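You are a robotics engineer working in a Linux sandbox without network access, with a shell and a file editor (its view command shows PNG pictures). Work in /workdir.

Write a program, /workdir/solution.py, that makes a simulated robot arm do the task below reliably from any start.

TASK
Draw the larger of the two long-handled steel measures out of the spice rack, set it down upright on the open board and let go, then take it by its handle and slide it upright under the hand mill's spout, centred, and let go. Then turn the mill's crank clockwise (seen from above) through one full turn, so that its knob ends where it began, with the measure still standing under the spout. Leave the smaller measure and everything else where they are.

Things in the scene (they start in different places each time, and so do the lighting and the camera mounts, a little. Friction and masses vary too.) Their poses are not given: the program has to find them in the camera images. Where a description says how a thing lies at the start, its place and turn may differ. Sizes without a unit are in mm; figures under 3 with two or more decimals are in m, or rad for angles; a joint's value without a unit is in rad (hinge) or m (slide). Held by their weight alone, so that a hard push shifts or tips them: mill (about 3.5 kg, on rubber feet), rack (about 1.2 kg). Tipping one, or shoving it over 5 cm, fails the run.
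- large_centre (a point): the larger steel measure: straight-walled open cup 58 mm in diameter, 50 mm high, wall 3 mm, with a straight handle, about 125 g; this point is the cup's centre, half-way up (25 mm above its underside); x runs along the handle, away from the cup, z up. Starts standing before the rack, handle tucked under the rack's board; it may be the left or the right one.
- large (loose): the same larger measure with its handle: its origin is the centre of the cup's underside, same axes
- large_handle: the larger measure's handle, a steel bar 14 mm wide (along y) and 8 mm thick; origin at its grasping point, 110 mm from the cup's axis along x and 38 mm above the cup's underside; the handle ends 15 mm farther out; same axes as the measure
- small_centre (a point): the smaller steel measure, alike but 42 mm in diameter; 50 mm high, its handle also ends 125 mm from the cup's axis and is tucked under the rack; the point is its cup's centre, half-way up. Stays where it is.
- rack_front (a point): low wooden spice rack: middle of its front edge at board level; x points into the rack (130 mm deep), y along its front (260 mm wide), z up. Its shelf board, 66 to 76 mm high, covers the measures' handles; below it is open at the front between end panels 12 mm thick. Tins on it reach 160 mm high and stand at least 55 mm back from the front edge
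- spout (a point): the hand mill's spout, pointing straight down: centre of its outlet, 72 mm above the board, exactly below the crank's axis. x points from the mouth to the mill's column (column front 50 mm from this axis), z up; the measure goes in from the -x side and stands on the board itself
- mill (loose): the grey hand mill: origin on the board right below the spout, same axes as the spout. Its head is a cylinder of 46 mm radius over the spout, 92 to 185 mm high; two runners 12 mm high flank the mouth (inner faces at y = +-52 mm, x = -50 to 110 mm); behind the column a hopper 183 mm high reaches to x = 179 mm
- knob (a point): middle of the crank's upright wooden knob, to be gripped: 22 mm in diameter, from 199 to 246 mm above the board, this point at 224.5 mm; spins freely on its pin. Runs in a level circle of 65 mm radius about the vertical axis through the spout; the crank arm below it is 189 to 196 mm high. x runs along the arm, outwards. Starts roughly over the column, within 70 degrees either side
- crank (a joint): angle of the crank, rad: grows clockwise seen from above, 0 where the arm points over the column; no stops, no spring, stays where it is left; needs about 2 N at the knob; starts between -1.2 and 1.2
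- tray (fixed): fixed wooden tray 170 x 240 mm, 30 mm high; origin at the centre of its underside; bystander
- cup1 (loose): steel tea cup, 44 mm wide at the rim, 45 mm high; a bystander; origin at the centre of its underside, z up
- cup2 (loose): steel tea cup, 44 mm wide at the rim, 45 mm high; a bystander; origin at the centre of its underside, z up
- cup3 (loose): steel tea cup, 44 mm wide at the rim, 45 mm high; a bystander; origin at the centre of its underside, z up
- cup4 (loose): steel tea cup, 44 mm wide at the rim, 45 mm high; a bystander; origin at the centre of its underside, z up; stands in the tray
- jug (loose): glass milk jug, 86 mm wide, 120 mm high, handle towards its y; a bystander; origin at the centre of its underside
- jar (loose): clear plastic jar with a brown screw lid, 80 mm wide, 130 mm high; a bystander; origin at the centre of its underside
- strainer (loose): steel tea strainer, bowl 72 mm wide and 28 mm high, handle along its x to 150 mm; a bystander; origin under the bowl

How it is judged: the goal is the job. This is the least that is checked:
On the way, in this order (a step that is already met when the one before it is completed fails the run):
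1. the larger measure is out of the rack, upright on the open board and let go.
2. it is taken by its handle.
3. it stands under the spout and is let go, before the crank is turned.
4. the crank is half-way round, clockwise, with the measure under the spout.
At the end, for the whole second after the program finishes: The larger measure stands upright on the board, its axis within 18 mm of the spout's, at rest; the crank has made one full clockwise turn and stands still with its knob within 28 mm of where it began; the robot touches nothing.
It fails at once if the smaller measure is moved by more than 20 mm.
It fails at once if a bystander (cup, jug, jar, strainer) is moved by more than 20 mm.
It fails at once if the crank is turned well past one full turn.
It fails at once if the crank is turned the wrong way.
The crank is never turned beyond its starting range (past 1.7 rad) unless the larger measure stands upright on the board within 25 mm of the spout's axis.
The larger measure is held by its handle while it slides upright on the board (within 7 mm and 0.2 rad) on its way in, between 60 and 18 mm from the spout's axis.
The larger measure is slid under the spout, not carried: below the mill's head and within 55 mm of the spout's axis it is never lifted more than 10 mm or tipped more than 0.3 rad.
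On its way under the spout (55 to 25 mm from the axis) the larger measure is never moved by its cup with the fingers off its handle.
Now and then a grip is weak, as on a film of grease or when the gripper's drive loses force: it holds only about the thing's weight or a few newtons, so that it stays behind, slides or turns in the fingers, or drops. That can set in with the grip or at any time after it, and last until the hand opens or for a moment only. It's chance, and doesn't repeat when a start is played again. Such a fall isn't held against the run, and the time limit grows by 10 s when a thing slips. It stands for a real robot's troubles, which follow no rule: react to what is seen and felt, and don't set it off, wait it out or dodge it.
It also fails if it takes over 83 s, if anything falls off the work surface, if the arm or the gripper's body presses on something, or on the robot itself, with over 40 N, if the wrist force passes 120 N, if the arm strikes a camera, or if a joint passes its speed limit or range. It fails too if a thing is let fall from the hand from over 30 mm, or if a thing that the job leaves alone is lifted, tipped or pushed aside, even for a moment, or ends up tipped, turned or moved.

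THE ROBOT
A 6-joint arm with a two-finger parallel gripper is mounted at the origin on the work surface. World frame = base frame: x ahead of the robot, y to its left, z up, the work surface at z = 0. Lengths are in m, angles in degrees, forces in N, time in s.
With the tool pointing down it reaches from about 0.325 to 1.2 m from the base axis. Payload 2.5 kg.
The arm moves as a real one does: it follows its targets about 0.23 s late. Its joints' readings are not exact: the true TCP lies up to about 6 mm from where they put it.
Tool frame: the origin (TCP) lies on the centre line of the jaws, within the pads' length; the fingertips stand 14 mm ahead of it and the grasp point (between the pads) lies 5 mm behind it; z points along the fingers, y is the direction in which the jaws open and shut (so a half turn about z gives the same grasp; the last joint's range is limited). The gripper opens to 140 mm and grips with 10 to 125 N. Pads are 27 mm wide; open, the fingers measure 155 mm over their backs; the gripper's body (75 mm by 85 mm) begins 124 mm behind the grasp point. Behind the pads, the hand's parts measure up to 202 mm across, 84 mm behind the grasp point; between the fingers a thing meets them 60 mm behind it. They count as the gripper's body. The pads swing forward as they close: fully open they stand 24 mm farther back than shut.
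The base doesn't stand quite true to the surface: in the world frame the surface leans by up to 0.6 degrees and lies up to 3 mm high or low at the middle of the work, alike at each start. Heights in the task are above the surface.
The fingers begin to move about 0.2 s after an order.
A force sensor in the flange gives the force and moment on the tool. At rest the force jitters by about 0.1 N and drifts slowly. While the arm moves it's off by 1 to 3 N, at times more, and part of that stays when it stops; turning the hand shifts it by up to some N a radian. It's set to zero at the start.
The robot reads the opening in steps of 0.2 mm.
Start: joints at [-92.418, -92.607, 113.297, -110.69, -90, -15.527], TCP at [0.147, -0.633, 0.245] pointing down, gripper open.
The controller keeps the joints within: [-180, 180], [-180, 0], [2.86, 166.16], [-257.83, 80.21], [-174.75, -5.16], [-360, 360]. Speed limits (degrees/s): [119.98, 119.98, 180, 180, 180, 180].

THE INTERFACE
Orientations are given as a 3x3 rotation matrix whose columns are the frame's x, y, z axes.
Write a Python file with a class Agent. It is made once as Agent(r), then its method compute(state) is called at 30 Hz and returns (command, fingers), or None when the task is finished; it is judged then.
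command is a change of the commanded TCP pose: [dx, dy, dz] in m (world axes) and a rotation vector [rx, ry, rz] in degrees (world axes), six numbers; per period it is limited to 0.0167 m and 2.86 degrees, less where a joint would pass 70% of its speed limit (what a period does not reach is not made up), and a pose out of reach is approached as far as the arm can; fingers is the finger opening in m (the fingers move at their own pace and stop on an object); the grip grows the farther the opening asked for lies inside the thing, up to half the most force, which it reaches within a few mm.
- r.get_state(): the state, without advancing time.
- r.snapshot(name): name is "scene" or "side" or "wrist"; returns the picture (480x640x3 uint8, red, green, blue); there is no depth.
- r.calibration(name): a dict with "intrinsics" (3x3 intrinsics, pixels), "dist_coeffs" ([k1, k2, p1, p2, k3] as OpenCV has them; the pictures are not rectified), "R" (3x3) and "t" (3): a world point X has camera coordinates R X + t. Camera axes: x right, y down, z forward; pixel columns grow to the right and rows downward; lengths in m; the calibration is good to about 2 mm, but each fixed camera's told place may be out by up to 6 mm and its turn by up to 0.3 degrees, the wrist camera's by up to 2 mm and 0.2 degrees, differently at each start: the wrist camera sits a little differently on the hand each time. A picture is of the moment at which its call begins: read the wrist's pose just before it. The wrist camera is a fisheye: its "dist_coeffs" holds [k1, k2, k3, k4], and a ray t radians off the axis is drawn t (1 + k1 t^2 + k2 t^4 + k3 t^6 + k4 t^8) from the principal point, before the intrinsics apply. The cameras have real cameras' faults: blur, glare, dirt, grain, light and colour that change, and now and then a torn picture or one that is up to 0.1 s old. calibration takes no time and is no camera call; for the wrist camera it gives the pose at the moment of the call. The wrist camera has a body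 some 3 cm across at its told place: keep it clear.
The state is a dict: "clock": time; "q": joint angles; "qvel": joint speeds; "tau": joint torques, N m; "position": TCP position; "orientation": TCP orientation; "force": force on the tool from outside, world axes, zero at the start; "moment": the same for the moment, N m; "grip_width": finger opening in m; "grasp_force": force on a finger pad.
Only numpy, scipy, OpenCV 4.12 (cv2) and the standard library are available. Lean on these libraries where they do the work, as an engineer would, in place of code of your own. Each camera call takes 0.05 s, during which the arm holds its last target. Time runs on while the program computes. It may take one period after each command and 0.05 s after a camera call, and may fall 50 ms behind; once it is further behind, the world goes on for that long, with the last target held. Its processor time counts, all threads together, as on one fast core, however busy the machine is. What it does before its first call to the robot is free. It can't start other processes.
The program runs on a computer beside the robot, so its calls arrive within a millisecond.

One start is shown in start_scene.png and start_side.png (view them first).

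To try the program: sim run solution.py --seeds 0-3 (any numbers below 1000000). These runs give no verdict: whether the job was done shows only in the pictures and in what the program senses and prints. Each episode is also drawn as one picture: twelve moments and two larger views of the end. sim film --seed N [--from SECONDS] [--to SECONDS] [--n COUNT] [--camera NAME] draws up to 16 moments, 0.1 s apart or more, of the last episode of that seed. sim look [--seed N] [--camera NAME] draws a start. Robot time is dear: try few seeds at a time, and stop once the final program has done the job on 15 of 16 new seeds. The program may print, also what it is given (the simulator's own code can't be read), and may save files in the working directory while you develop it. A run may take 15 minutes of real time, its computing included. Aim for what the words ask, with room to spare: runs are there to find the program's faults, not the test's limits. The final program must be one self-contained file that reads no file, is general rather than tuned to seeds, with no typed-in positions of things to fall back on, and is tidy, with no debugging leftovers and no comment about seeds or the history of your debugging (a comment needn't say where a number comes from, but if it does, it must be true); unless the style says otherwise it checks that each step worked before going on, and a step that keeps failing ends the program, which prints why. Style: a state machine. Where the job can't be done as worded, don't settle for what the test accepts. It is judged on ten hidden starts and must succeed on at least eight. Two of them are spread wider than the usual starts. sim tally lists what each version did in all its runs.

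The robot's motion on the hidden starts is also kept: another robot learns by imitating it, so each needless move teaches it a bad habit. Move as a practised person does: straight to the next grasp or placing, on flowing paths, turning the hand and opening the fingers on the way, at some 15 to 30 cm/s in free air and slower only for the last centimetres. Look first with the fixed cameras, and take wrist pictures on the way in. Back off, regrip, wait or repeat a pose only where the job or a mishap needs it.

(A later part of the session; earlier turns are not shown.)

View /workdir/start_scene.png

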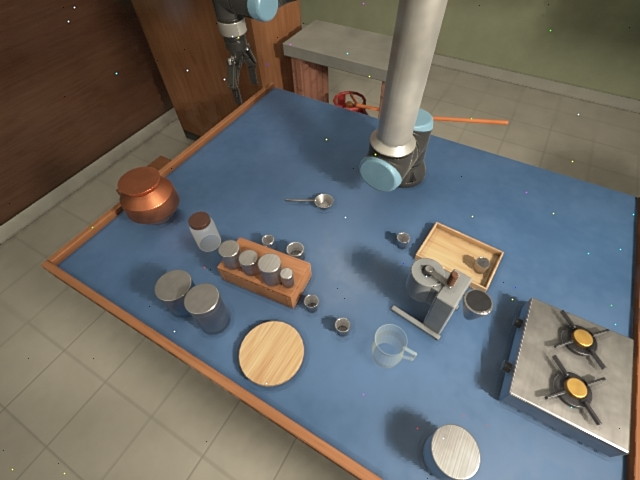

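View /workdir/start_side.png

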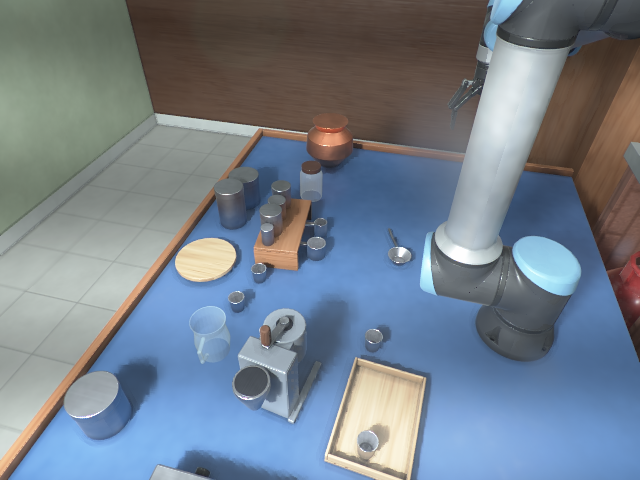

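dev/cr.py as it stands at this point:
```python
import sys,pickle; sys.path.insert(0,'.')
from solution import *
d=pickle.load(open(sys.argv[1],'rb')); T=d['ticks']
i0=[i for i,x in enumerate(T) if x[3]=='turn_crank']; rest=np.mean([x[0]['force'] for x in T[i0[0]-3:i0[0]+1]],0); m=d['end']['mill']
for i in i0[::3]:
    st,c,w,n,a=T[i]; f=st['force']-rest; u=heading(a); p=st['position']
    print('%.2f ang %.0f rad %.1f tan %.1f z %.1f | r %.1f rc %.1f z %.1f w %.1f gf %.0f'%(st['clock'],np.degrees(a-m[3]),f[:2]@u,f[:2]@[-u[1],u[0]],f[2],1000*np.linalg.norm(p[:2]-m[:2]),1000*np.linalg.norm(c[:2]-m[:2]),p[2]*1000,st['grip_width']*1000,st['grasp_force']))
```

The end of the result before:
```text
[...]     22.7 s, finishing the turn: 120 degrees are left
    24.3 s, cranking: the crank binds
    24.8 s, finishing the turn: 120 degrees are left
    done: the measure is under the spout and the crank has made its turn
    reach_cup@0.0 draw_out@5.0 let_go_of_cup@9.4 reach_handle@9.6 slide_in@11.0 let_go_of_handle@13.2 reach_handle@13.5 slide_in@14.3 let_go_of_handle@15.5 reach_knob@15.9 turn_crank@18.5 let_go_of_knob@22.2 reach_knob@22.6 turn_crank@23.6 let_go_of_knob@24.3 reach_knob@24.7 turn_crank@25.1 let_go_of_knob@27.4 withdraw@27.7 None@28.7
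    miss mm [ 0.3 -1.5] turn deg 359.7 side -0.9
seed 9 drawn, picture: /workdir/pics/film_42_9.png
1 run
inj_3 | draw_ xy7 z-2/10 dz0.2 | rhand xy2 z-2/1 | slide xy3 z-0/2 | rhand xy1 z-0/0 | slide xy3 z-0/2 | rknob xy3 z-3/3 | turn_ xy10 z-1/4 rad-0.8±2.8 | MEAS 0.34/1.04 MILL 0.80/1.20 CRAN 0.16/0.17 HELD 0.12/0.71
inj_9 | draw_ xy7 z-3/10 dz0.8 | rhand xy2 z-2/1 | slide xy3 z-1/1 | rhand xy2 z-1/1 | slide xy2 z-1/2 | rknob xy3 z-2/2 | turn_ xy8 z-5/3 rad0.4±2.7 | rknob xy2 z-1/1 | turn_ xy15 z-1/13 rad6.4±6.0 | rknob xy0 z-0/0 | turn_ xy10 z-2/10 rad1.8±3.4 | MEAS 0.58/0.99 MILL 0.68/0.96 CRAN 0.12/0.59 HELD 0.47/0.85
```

```bash
cd /workdir; python3 dev/an.py data/inj_3.pkl v | awk '($1>6.2 && $1<9.6) || $1>19.3' | cut -c1-110 | head -70; cp pics/t2.png pics/t3.png; python3 dev/cr.py data/inj_3.pkl | tail -16; python3 dev/an.py data/inj_9.pkl v | awk '$1>21.2 && $1<26' | cut -c1-110;  python3 dev/cr.py data/inj_9.pkl | awk '$1>21.3 && $1<26'
```

View /workdir/pics/t3.png

View /workdir/pics/t2.png

```text
6.22 MEASURE [ 496.7 -206.9    9.7  -20.5] 0.96 [-2.000e-01 -1.000e-01 -3.140e+01  1.794e+02]
6.37 MEASURE [ 482.5 -197.5    9.7  -29.9] 0.97 [ 1.000e-01 -2.000e-01 -3.140e+01  1.779e+02]
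6.52 MEASURE [ 469.6 -187.2    9.7  -38.1] 1.00 [ 1.000e-01 -2.000e-01 -3.140e+01  1.779e+02]
6.67 MEASURE [ 458.3 -175.7    9.7  -45.1] 1.02 [ 2.000e-01 -1.000e-01 -3.140e+01  1.789e+02]
6.82 MEASURE [ 449.8 -162.2    9.7  -53. ] 1.03 [ 2.000e-01 -1.000e-01 -3.140e+01  1.791e+02]
6.97 MEASURE [ 444.5 -147.     9.7  -61. ] 1.05 [-4.000e-01 -1.000e-01 -3.140e+01  1.793e+02]
7.12 MEASURE [ 442.9 -127.9    9.5  -69.4] 1.07 [-4.000e-01 -1.000e-01 -3.140e+01  1.789e+02]
7.27 MEASURE [ 446.7 -105.8    9.5  -77.1] 1.10 [-4.00e-01 -1.00e-01 -3.14e+01  1.79e+02]
7.42 MEASURE [454.2 -82.7   9.4 -83.4] 1.11 [ -0.6   0.3 -31.4 179.6]
7.57 MEASURE [465.4 -59.1   9.5 -89.5] 1.13 [ -0.6   0.2 -31.4 179.5]
7.72 MEASURE [478.9 -35.1   9.6 -94.8] 1.12 [ -0.5   0.2 -31.4 179.6]
7.87 MEASURE [493.8 -11.1   9.6 -99.8] 1.05 [ -0.5   0.3 -31.4 179.5]
8.02 MEASURE [ 509.4   12.3    9.3 -104.5] 0.95 [ -0.7   0.2 -31.4 179.3]
8.17 MEASURE [ 521.4   31.2    8.3 -107. ] 0.87 [  -0.7    0.6  -31.4 -179.9]
8.32 MEASURE [ 528.1   42.3    6.8 -468.5] 0.88 [  -0.7    1.1  -31.4 -179.5]
8.47 MEASURE [ 532.4   48.7    5.  -469.5] 0.84 [  -1.3    1.2  -31.4 -179.2]
8.62 MEASURE [ 536.3   53.7    3.3 -470.9] 0.88 [  -0.8    0.7  -31.4 -179.7]
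9.50 MILL [562.1 190.8   3.4  83.7] 0.80 [133.9  27.5 -27.8  15.2]
9.55 MILL [561.9 190.5   3.6  83.9] 0.80 [133.7  27.5 -27.6  15.3]
19.37 HELD_KNOB [ 590.4  247.8    3.8 -292.4] 0.74 [  -0.     1.4 -229.    -0. ]
19.58 HELD_KNOB [ 609.   233.9    4.1 -292.4] 0.55 [   1.3    1.5 -229.     0. ]
19.80 HELD_KNOB [ 620.1  212.7    4.3 -292.4] 0.73 [   0.8    1.8 -229.     0. ]
20.02 HELD_KNOB [ 627.3  193.1    4.1 -292.4] 0.73 [   6.    -0.9 -229.     0. ]
20.23 HELD_KNOB [ 615.6  168.1    4.1 -292.4] 0.12 [   1.9    3.9 -229.     0. ]
20.45 HELD_KNOB [ 609.9  160.     4.2 -292.4] 0.25 [  15.5    1.1 -229.     0. ]
20.67 HELD_KNOB [ 589.3  144.4    4.  -292.4] 0.26 [  12.8    1.2 -229.     0. ]
21.45 MILL [561.4 190.2   2.   82.9] 1.12 [  59.8   22.2 -230.5   15.3]
21.45 CRANK [ 561.4  190.2    2.  -104.8] 0.20 [  59.8   22.2 -230.5 -172.4]
21.50 MILL [561.5 190.3   1.8  82.9] 1.13 [  59.9   22.1 -230.8   15.3]
21.50 CRANK [ 561.5  190.3    1.8 -105.1] 0.20 [  59.9   22.1 -230.8 -172.8]
21.55 MILL [561.5 190.3   1.8  82.9] 1.13 [  59.9   22.2 -230.8   15.3]
21.55 CRANK [ 561.5  190.3    1.8 -105.1] 0.20 [  59.9   22.2 -230.8 -172.7]
21.60 MILL [561.5 190.3   1.8  82.9] 1.13 [  59.9   22.1 -230.7   15.3]
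21.60 CRANK [ 561.5  190.3    1.8 -105.1] 0.20 [  59.9   22.1 -230.7 -172.7]
22.58 MILL [561.  190.7   1.5  82.9] 1.21 [  60.    22.9 -291.2   15.2]
22.58 CRANK [561.  190.7   1.5 -88. ] 0.16 [  60.    22.9 -291.2 -155.6]
22.63 MILL [561.2 190.6   1.1  82.9] 1.21 [  60.1   22.7 -291.6   15.2]
22.63 CRANK [561.2 190.6   1.1 -88. ] 0.17 [  60.1   22.7 -291.6 -155.6]
22.68 MILL [561.  190.6   1.6  82.8] 1.20 [  60.    22.8 -291.2   15.2]
22.68 CRANK [561.  190.6   1.6 -87.9] 0.16 [  60.    22.8 -291.2 -155.5]
22.73 MILL [561.2 190.6   1.1  82.9] 1.20 [  60.1   22.6 -291.6   15.2]
22.73 CRANK [561.2 190.6   1.1 -88. ] 0.16 [  60.1   22.6 -291.6 -155.6]
22.78 MILL [561.2 190.6   1.1  82.9] 1.20 [  60.1   22.6 -291.5   15.3]
22.78 CRANK [561.2 190.6   1.1 -87.9] 0.16 [  60.1   22.6 -291.5 -155.5]
22.83 MILL [561.1 190.6   1.3  82.8] 1.21 [  60.    22.7 -291.3   15.2]
22.83 CRANK [561.1 190.6   1.3 -87.8] 0.16 [  60.    22.7 -291.3 -155.5]
22.88 MILL [561.2 190.6   1.1  82.9] 1.20 [  60.1   22.6 -291.5   15.3]
22.88 CRANK [561.2 190.6   1.1 -87.9] 0.16 [  60.1   22.6 -291.5 -155.5]
22.93 MILL [561.  190.6   1.   82.9] 1.20 [  60.    22.7 -291.6   15.2]
22.93 CRANK [561.  190.6   1.  -87.8] 0.16 [  60.    22.7 -291.6 -155.4]
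22.98 MILL [561.1 190.7   1.3  82.8] 1.20 [  60.1   22.7 -291.3   15.2]
22.98 CRANK [561.1 190.7   1.3 -87.8] 0.16 [  60.1   22.7 -291.3 -155.5]
23.03 MILL [561.1 190.6   1.6  82.8] 1.21 [  60.    22.7 -291.1   15.2]
23.03 CRANK [561.1 190.6   1.6 -87.8] 0.17 [  60.    22.7 -291.1 -155.4]
23.08 MILL [561.1 190.6   1.6  82.8] 1.20 [  60.    22.7 -291.1   15.2]
23.08 CRANK [561.1 190.6   1.6 -87.8] 0.16 [  60.    22.7 -291.1 -155.5]
23.13 MILL [561.1 190.6   1.6  82.8] 1.20 [  60.    22.7 -291.    15.2]
23.13 CRANK [561.1 190.6   1.6 -87.9] 0.17 [  60.    22.7 -291.  -155.5]
23.18 MILL [561.1 190.7   1.1  82.8] 1.21 [  60.1   22.7 -291.4   15.2]
23.18 CRANK [561.1 190.7   1.1 -87.8] 0.16 [  60.1   22.7 -291.4 -155.4]
23.23 MILL [561.  190.6   1.   82.8] 1.21 [  60.    22.7 -291.6   15.2]
23.23 CRANK [561.  190.6   1.  -87.8] 0.16 [  60.    22.7 -291.6 -155.4]
23.28 MILL [561.2 190.6   1.1  82.9] 1.20 [  60.1   22.6 -291.5   15.2]
23.28 CRANK [561.2 190.6   1.1 -88. ] 0.16 [  60.1   22.6 -291.5 -155.6]
23.33 MILL [561.2 190.6   1.1  82.9] 1.21 [  60.1   22.6 -291.5   15.2]
23.33 CRANK [561.2 190.6   1.1 -88. ] 0.16 [  60.1   22.6 -291.5 -155.6]
19.23 ang -9 rad -1.1 tan 2.6 z 1.5 | r 64.7 rc 66.4 z 232.7 w 20.6 gf 19
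19.33 ang -19 rad -0.2 tan 3.1 z 1.9 | r 64.7 rc 66.3 z 232.8 w 20.6 gf 19
19.48 ang -33 rad 0.2 tan 2.6 z 1.3 | r 64.8 rc 66.3 z 233.0 w 20.6 gf 19
19.58 ang -43 rad 2.4 tan 3.0 z 1.9 | r 64.8 rc 66.4 z 233.1 w 20.6 gf 19
19.73 ang -58 rad 2.6 tan 2.9 z 1.5 | r 65.0 rc 66.6 z 233.3 w 20.6 gf 19
19.88 ang -72 rad -3.2 tan 2.6 z 1.5 | r 64.8 rc 66.6 z 233.2 w 22.6 gf 2
19.98 ang -82 rad -5.0 tan 2.4 z 3.6 | r 64.7 rc 66.2 z 233.1 w 22.6 gf 2
20.13 ang -96 rad -5.1 tan 1.6 z 1.7 | r 64.4 rc 66.0 z 233.0 w 22.6 gf 3
20.23 ang -106 rad -0.4 tan -0.2 z -0.1 | r 64.4 rc 65.9 z 233.1 w 22.6 gf 0
20.38 ang -121 rad 0.8 tan -0.7 z -1.1 | r 64.4 rc 66.0 z 233.2 w 22.6 gf 0
20.53 ang -136 rad 0.6 tan -0.8 z 0.5 | r 64.4 rc 66.1 z 233.1 w 22.6 gf 0
20.63 ang -145 rad 0.0 tan 0.2 z -0.9 | r 64.5 rc 66.2 z 233.1 w 22.6 gf 0
20.78 ang -160 rad 1.0 tan -0.4 z -0.4 | r 64.5 rc 66.3 z 232.9 w 22.6 gf 0
20.88 ang -163 rad -0.4 tan -1.9 z 0.3 | r 64.5 rc 64.6 z 232.9 w 22.6 gf 0
20.98 ang -163 rad -0.1 tan -0.5 z -0.2 | r 64.6 rc 64.6 z 232.8 w 22.6 gf 0
21.08 ang -163 rad -0.1 tan -0.4 z -0.1 | r 64.6 rc 64.6 z 232.7 w 22.6 gf 0
21.34 HELD_KNOB [ 550.   204.1    2.3 -268.5] 0.65 [  -2.6   -0.6 -229.     0. ]
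21.56 HELD_KNOB [ 537.9  224.3    2.1 -268.5] 0.74 [  -2.3   -1.3 -229.     0. ]
21.77 HELD_KNOB [ 533.8  241.     2.  -268.5] 0.75 [  -9.    -1.6 -229.     0. ]
22.56 MILL [598.9 249.5   3.   97. ] 1.17 [ -28.4  -61.1 -228.2    5.5]
22.56 CRANK [ 598.9  249.5    3.  -172.1] 0.55 [ -28.4  -61.1 -228.2   96.4]
22.61 MILL [598.8 249.5   2.8  97. ] 1.17 [ -28.3  -61.  -228.3    5.5]
22.61 CRANK [ 598.8  249.5    2.8 -172. ] 0.58 [ -28.3  -61.  -228.3   96.5]
23.96 HELD_KNOB [ 535.9  240.7    2.9 -268.5] 0.93 [   0.   -3. -229.    0.]
24.68 MILL [598.2 249.2   3.9  96.6] 1.01 [   7.   -65.5 -228.1    5.1]
24.68 CRANK [ 598.2  249.2    3.9 -172.4] 0.86 [   7.   -65.5 -228.1   96.1]
24.73 MILL [598.3 249.3   3.3  96.6] 1.02 [   7.1  -65.5 -228.7    5.1]
24.73 CRANK [ 598.3  249.3    3.3 -172.1] 0.85 [   7.1  -65.5 -228.7   96.4]
25.48 HELD_KNOB [ 535.5  240.7    3.5 -268.5] 0.97 [ 2.00e-01 -2.80e+00 -2.29e+02  0.00e+00]
25.76 HELD_KNOB [ 535.4  241.9    3.5 -268.5] 0.96 [ 1.00e-01 -3.00e+00 -2.29e+02  0.00e+00]
25.98 HELD_KNOB [ 534.7  255.7    3.5 -268.5] 0.88 [ 1.00e-01 -2.60e+00 -2.29e+02  0.00e+00]
21.31 ang -231 rad 6.1 tan 3.9 z 1.1 | r 65.0 rc 67.3 z 231.2 w 20.6 gf 20
21.46 ang -246 rad 5.4 tan 3.0 z 3.0 | r 65.3 rc 67.7 z 231.1 w 20.6 gf 20
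21.56 ang -256 rad 6.8 tan 3.6 z 3.3 | r 65.5 rc 67.9 z 231.1 w 20.6 gf 20
21.71 ang -270 rad 2.5 tan 2.5 z -0.3 | r 65.9 rc 68.0 z 231.0 w 22.1 gf 2
21.86 ang -285 rad 0.1 tan -0.1 z 0.4 | r 65.9 rc 67.8 z 231.0 w 22.6 gf 0
21.96 ang -291 rad 0.3 tan 0.7 z 0.9 | r 65.9 rc 66.2 z 231.1 w 22.6 gf 0
22.06 ang -291 rad -0.6 tan -0.5 z 0.5 | r 66.0 rc 66.2 z 231.2 w 22.6 gf 0
22.16 ang -291 rad -0.4 tan -0.1 z 0.1 | r 66.2 rc 66.2 z 231.1 w 20.1 gf 0
23.59 ang -269 rad -0.4 tan -0.1 z 0.3 | r 65.0 rc 65.0 z 231.8 w 51.9 gf 0
23.69 ang -269 rad -0.1 tan 0.7 z 0.1 | r 65.0 rc 65.0 z 231.8 w 51.9 gf 0
23.79 ang -269 rad -0.3 tan 0.2 z 0.1 | r 65.0 rc 65.0 z 231.8 w 46.2 gf 0
23.89 ang -269 rad 14.9 tan -1.7 z 12.1 | r 65.1 rc 65.0 z 231.8 w 22.1 gf 8
24.04 ang -269 rad 12.3 tan -0.4 z 10.7 | r 65.5 rc 65.5 z 231.9 w 20.6 gf 19
24.14 ang -269 rad 11.4 tan -0.5 z 9.9 | r 65.5 rc 65.5 z 231.9 w 20.6 gf 19
24.24 ang -269 rad 9.3 tan -0.7 z 8.0 | r 65.6 rc 65.5 z 232.0 w 20.6 gf 19
25.07 ang -269 rad -0.0 tan 0.1 z 0.0 | r 65.5 rc 65.5 z 232.3 w 51.9 gf 0
25.18 ang -269 rad -0.3 tan 0.1 z -0.0 | r 65.5 rc 65.5 z 232.3 w 51.9 gf 0
25.27 ang -269 rad 0.0 tan 0.2 z 0.2 | r 65.5 rc 65.5 z 232.3 w 51.9 gf 0
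25.38 ang -269 rad -0.3 tan -0.4 z -0.2 | r 65.5 rc 65.5 z 232.3 w 29.7 gf 0
25.48 ang -269 rad 7.5 tan 0.1 z 7.2 | r 65.8 rc 65.5 z 232.4 w 20.6 gf 19
25.62 ang -269 rad 7.1 tan 0.4 z 6.7 | r 65.8 rc 66.0 z 232.4 w 20.6 gf 19
25.73 ang -270 rad 5.6 tan 3.1 z 5.9 | r 65.8 rc 66.8 z 232.5 w 20.6 gf 19
25.88 ang -275 rad 3.8 tan 3.9 z 2.6 | r 66.0 rc 67.8 z 232.5 w 20.6 gf 18
25.98 ang -282 rad 4.7 tan 2.5 z 3.7 | r 65.9 rc 67.7 z 232.5 w 20.6 gf 18
```

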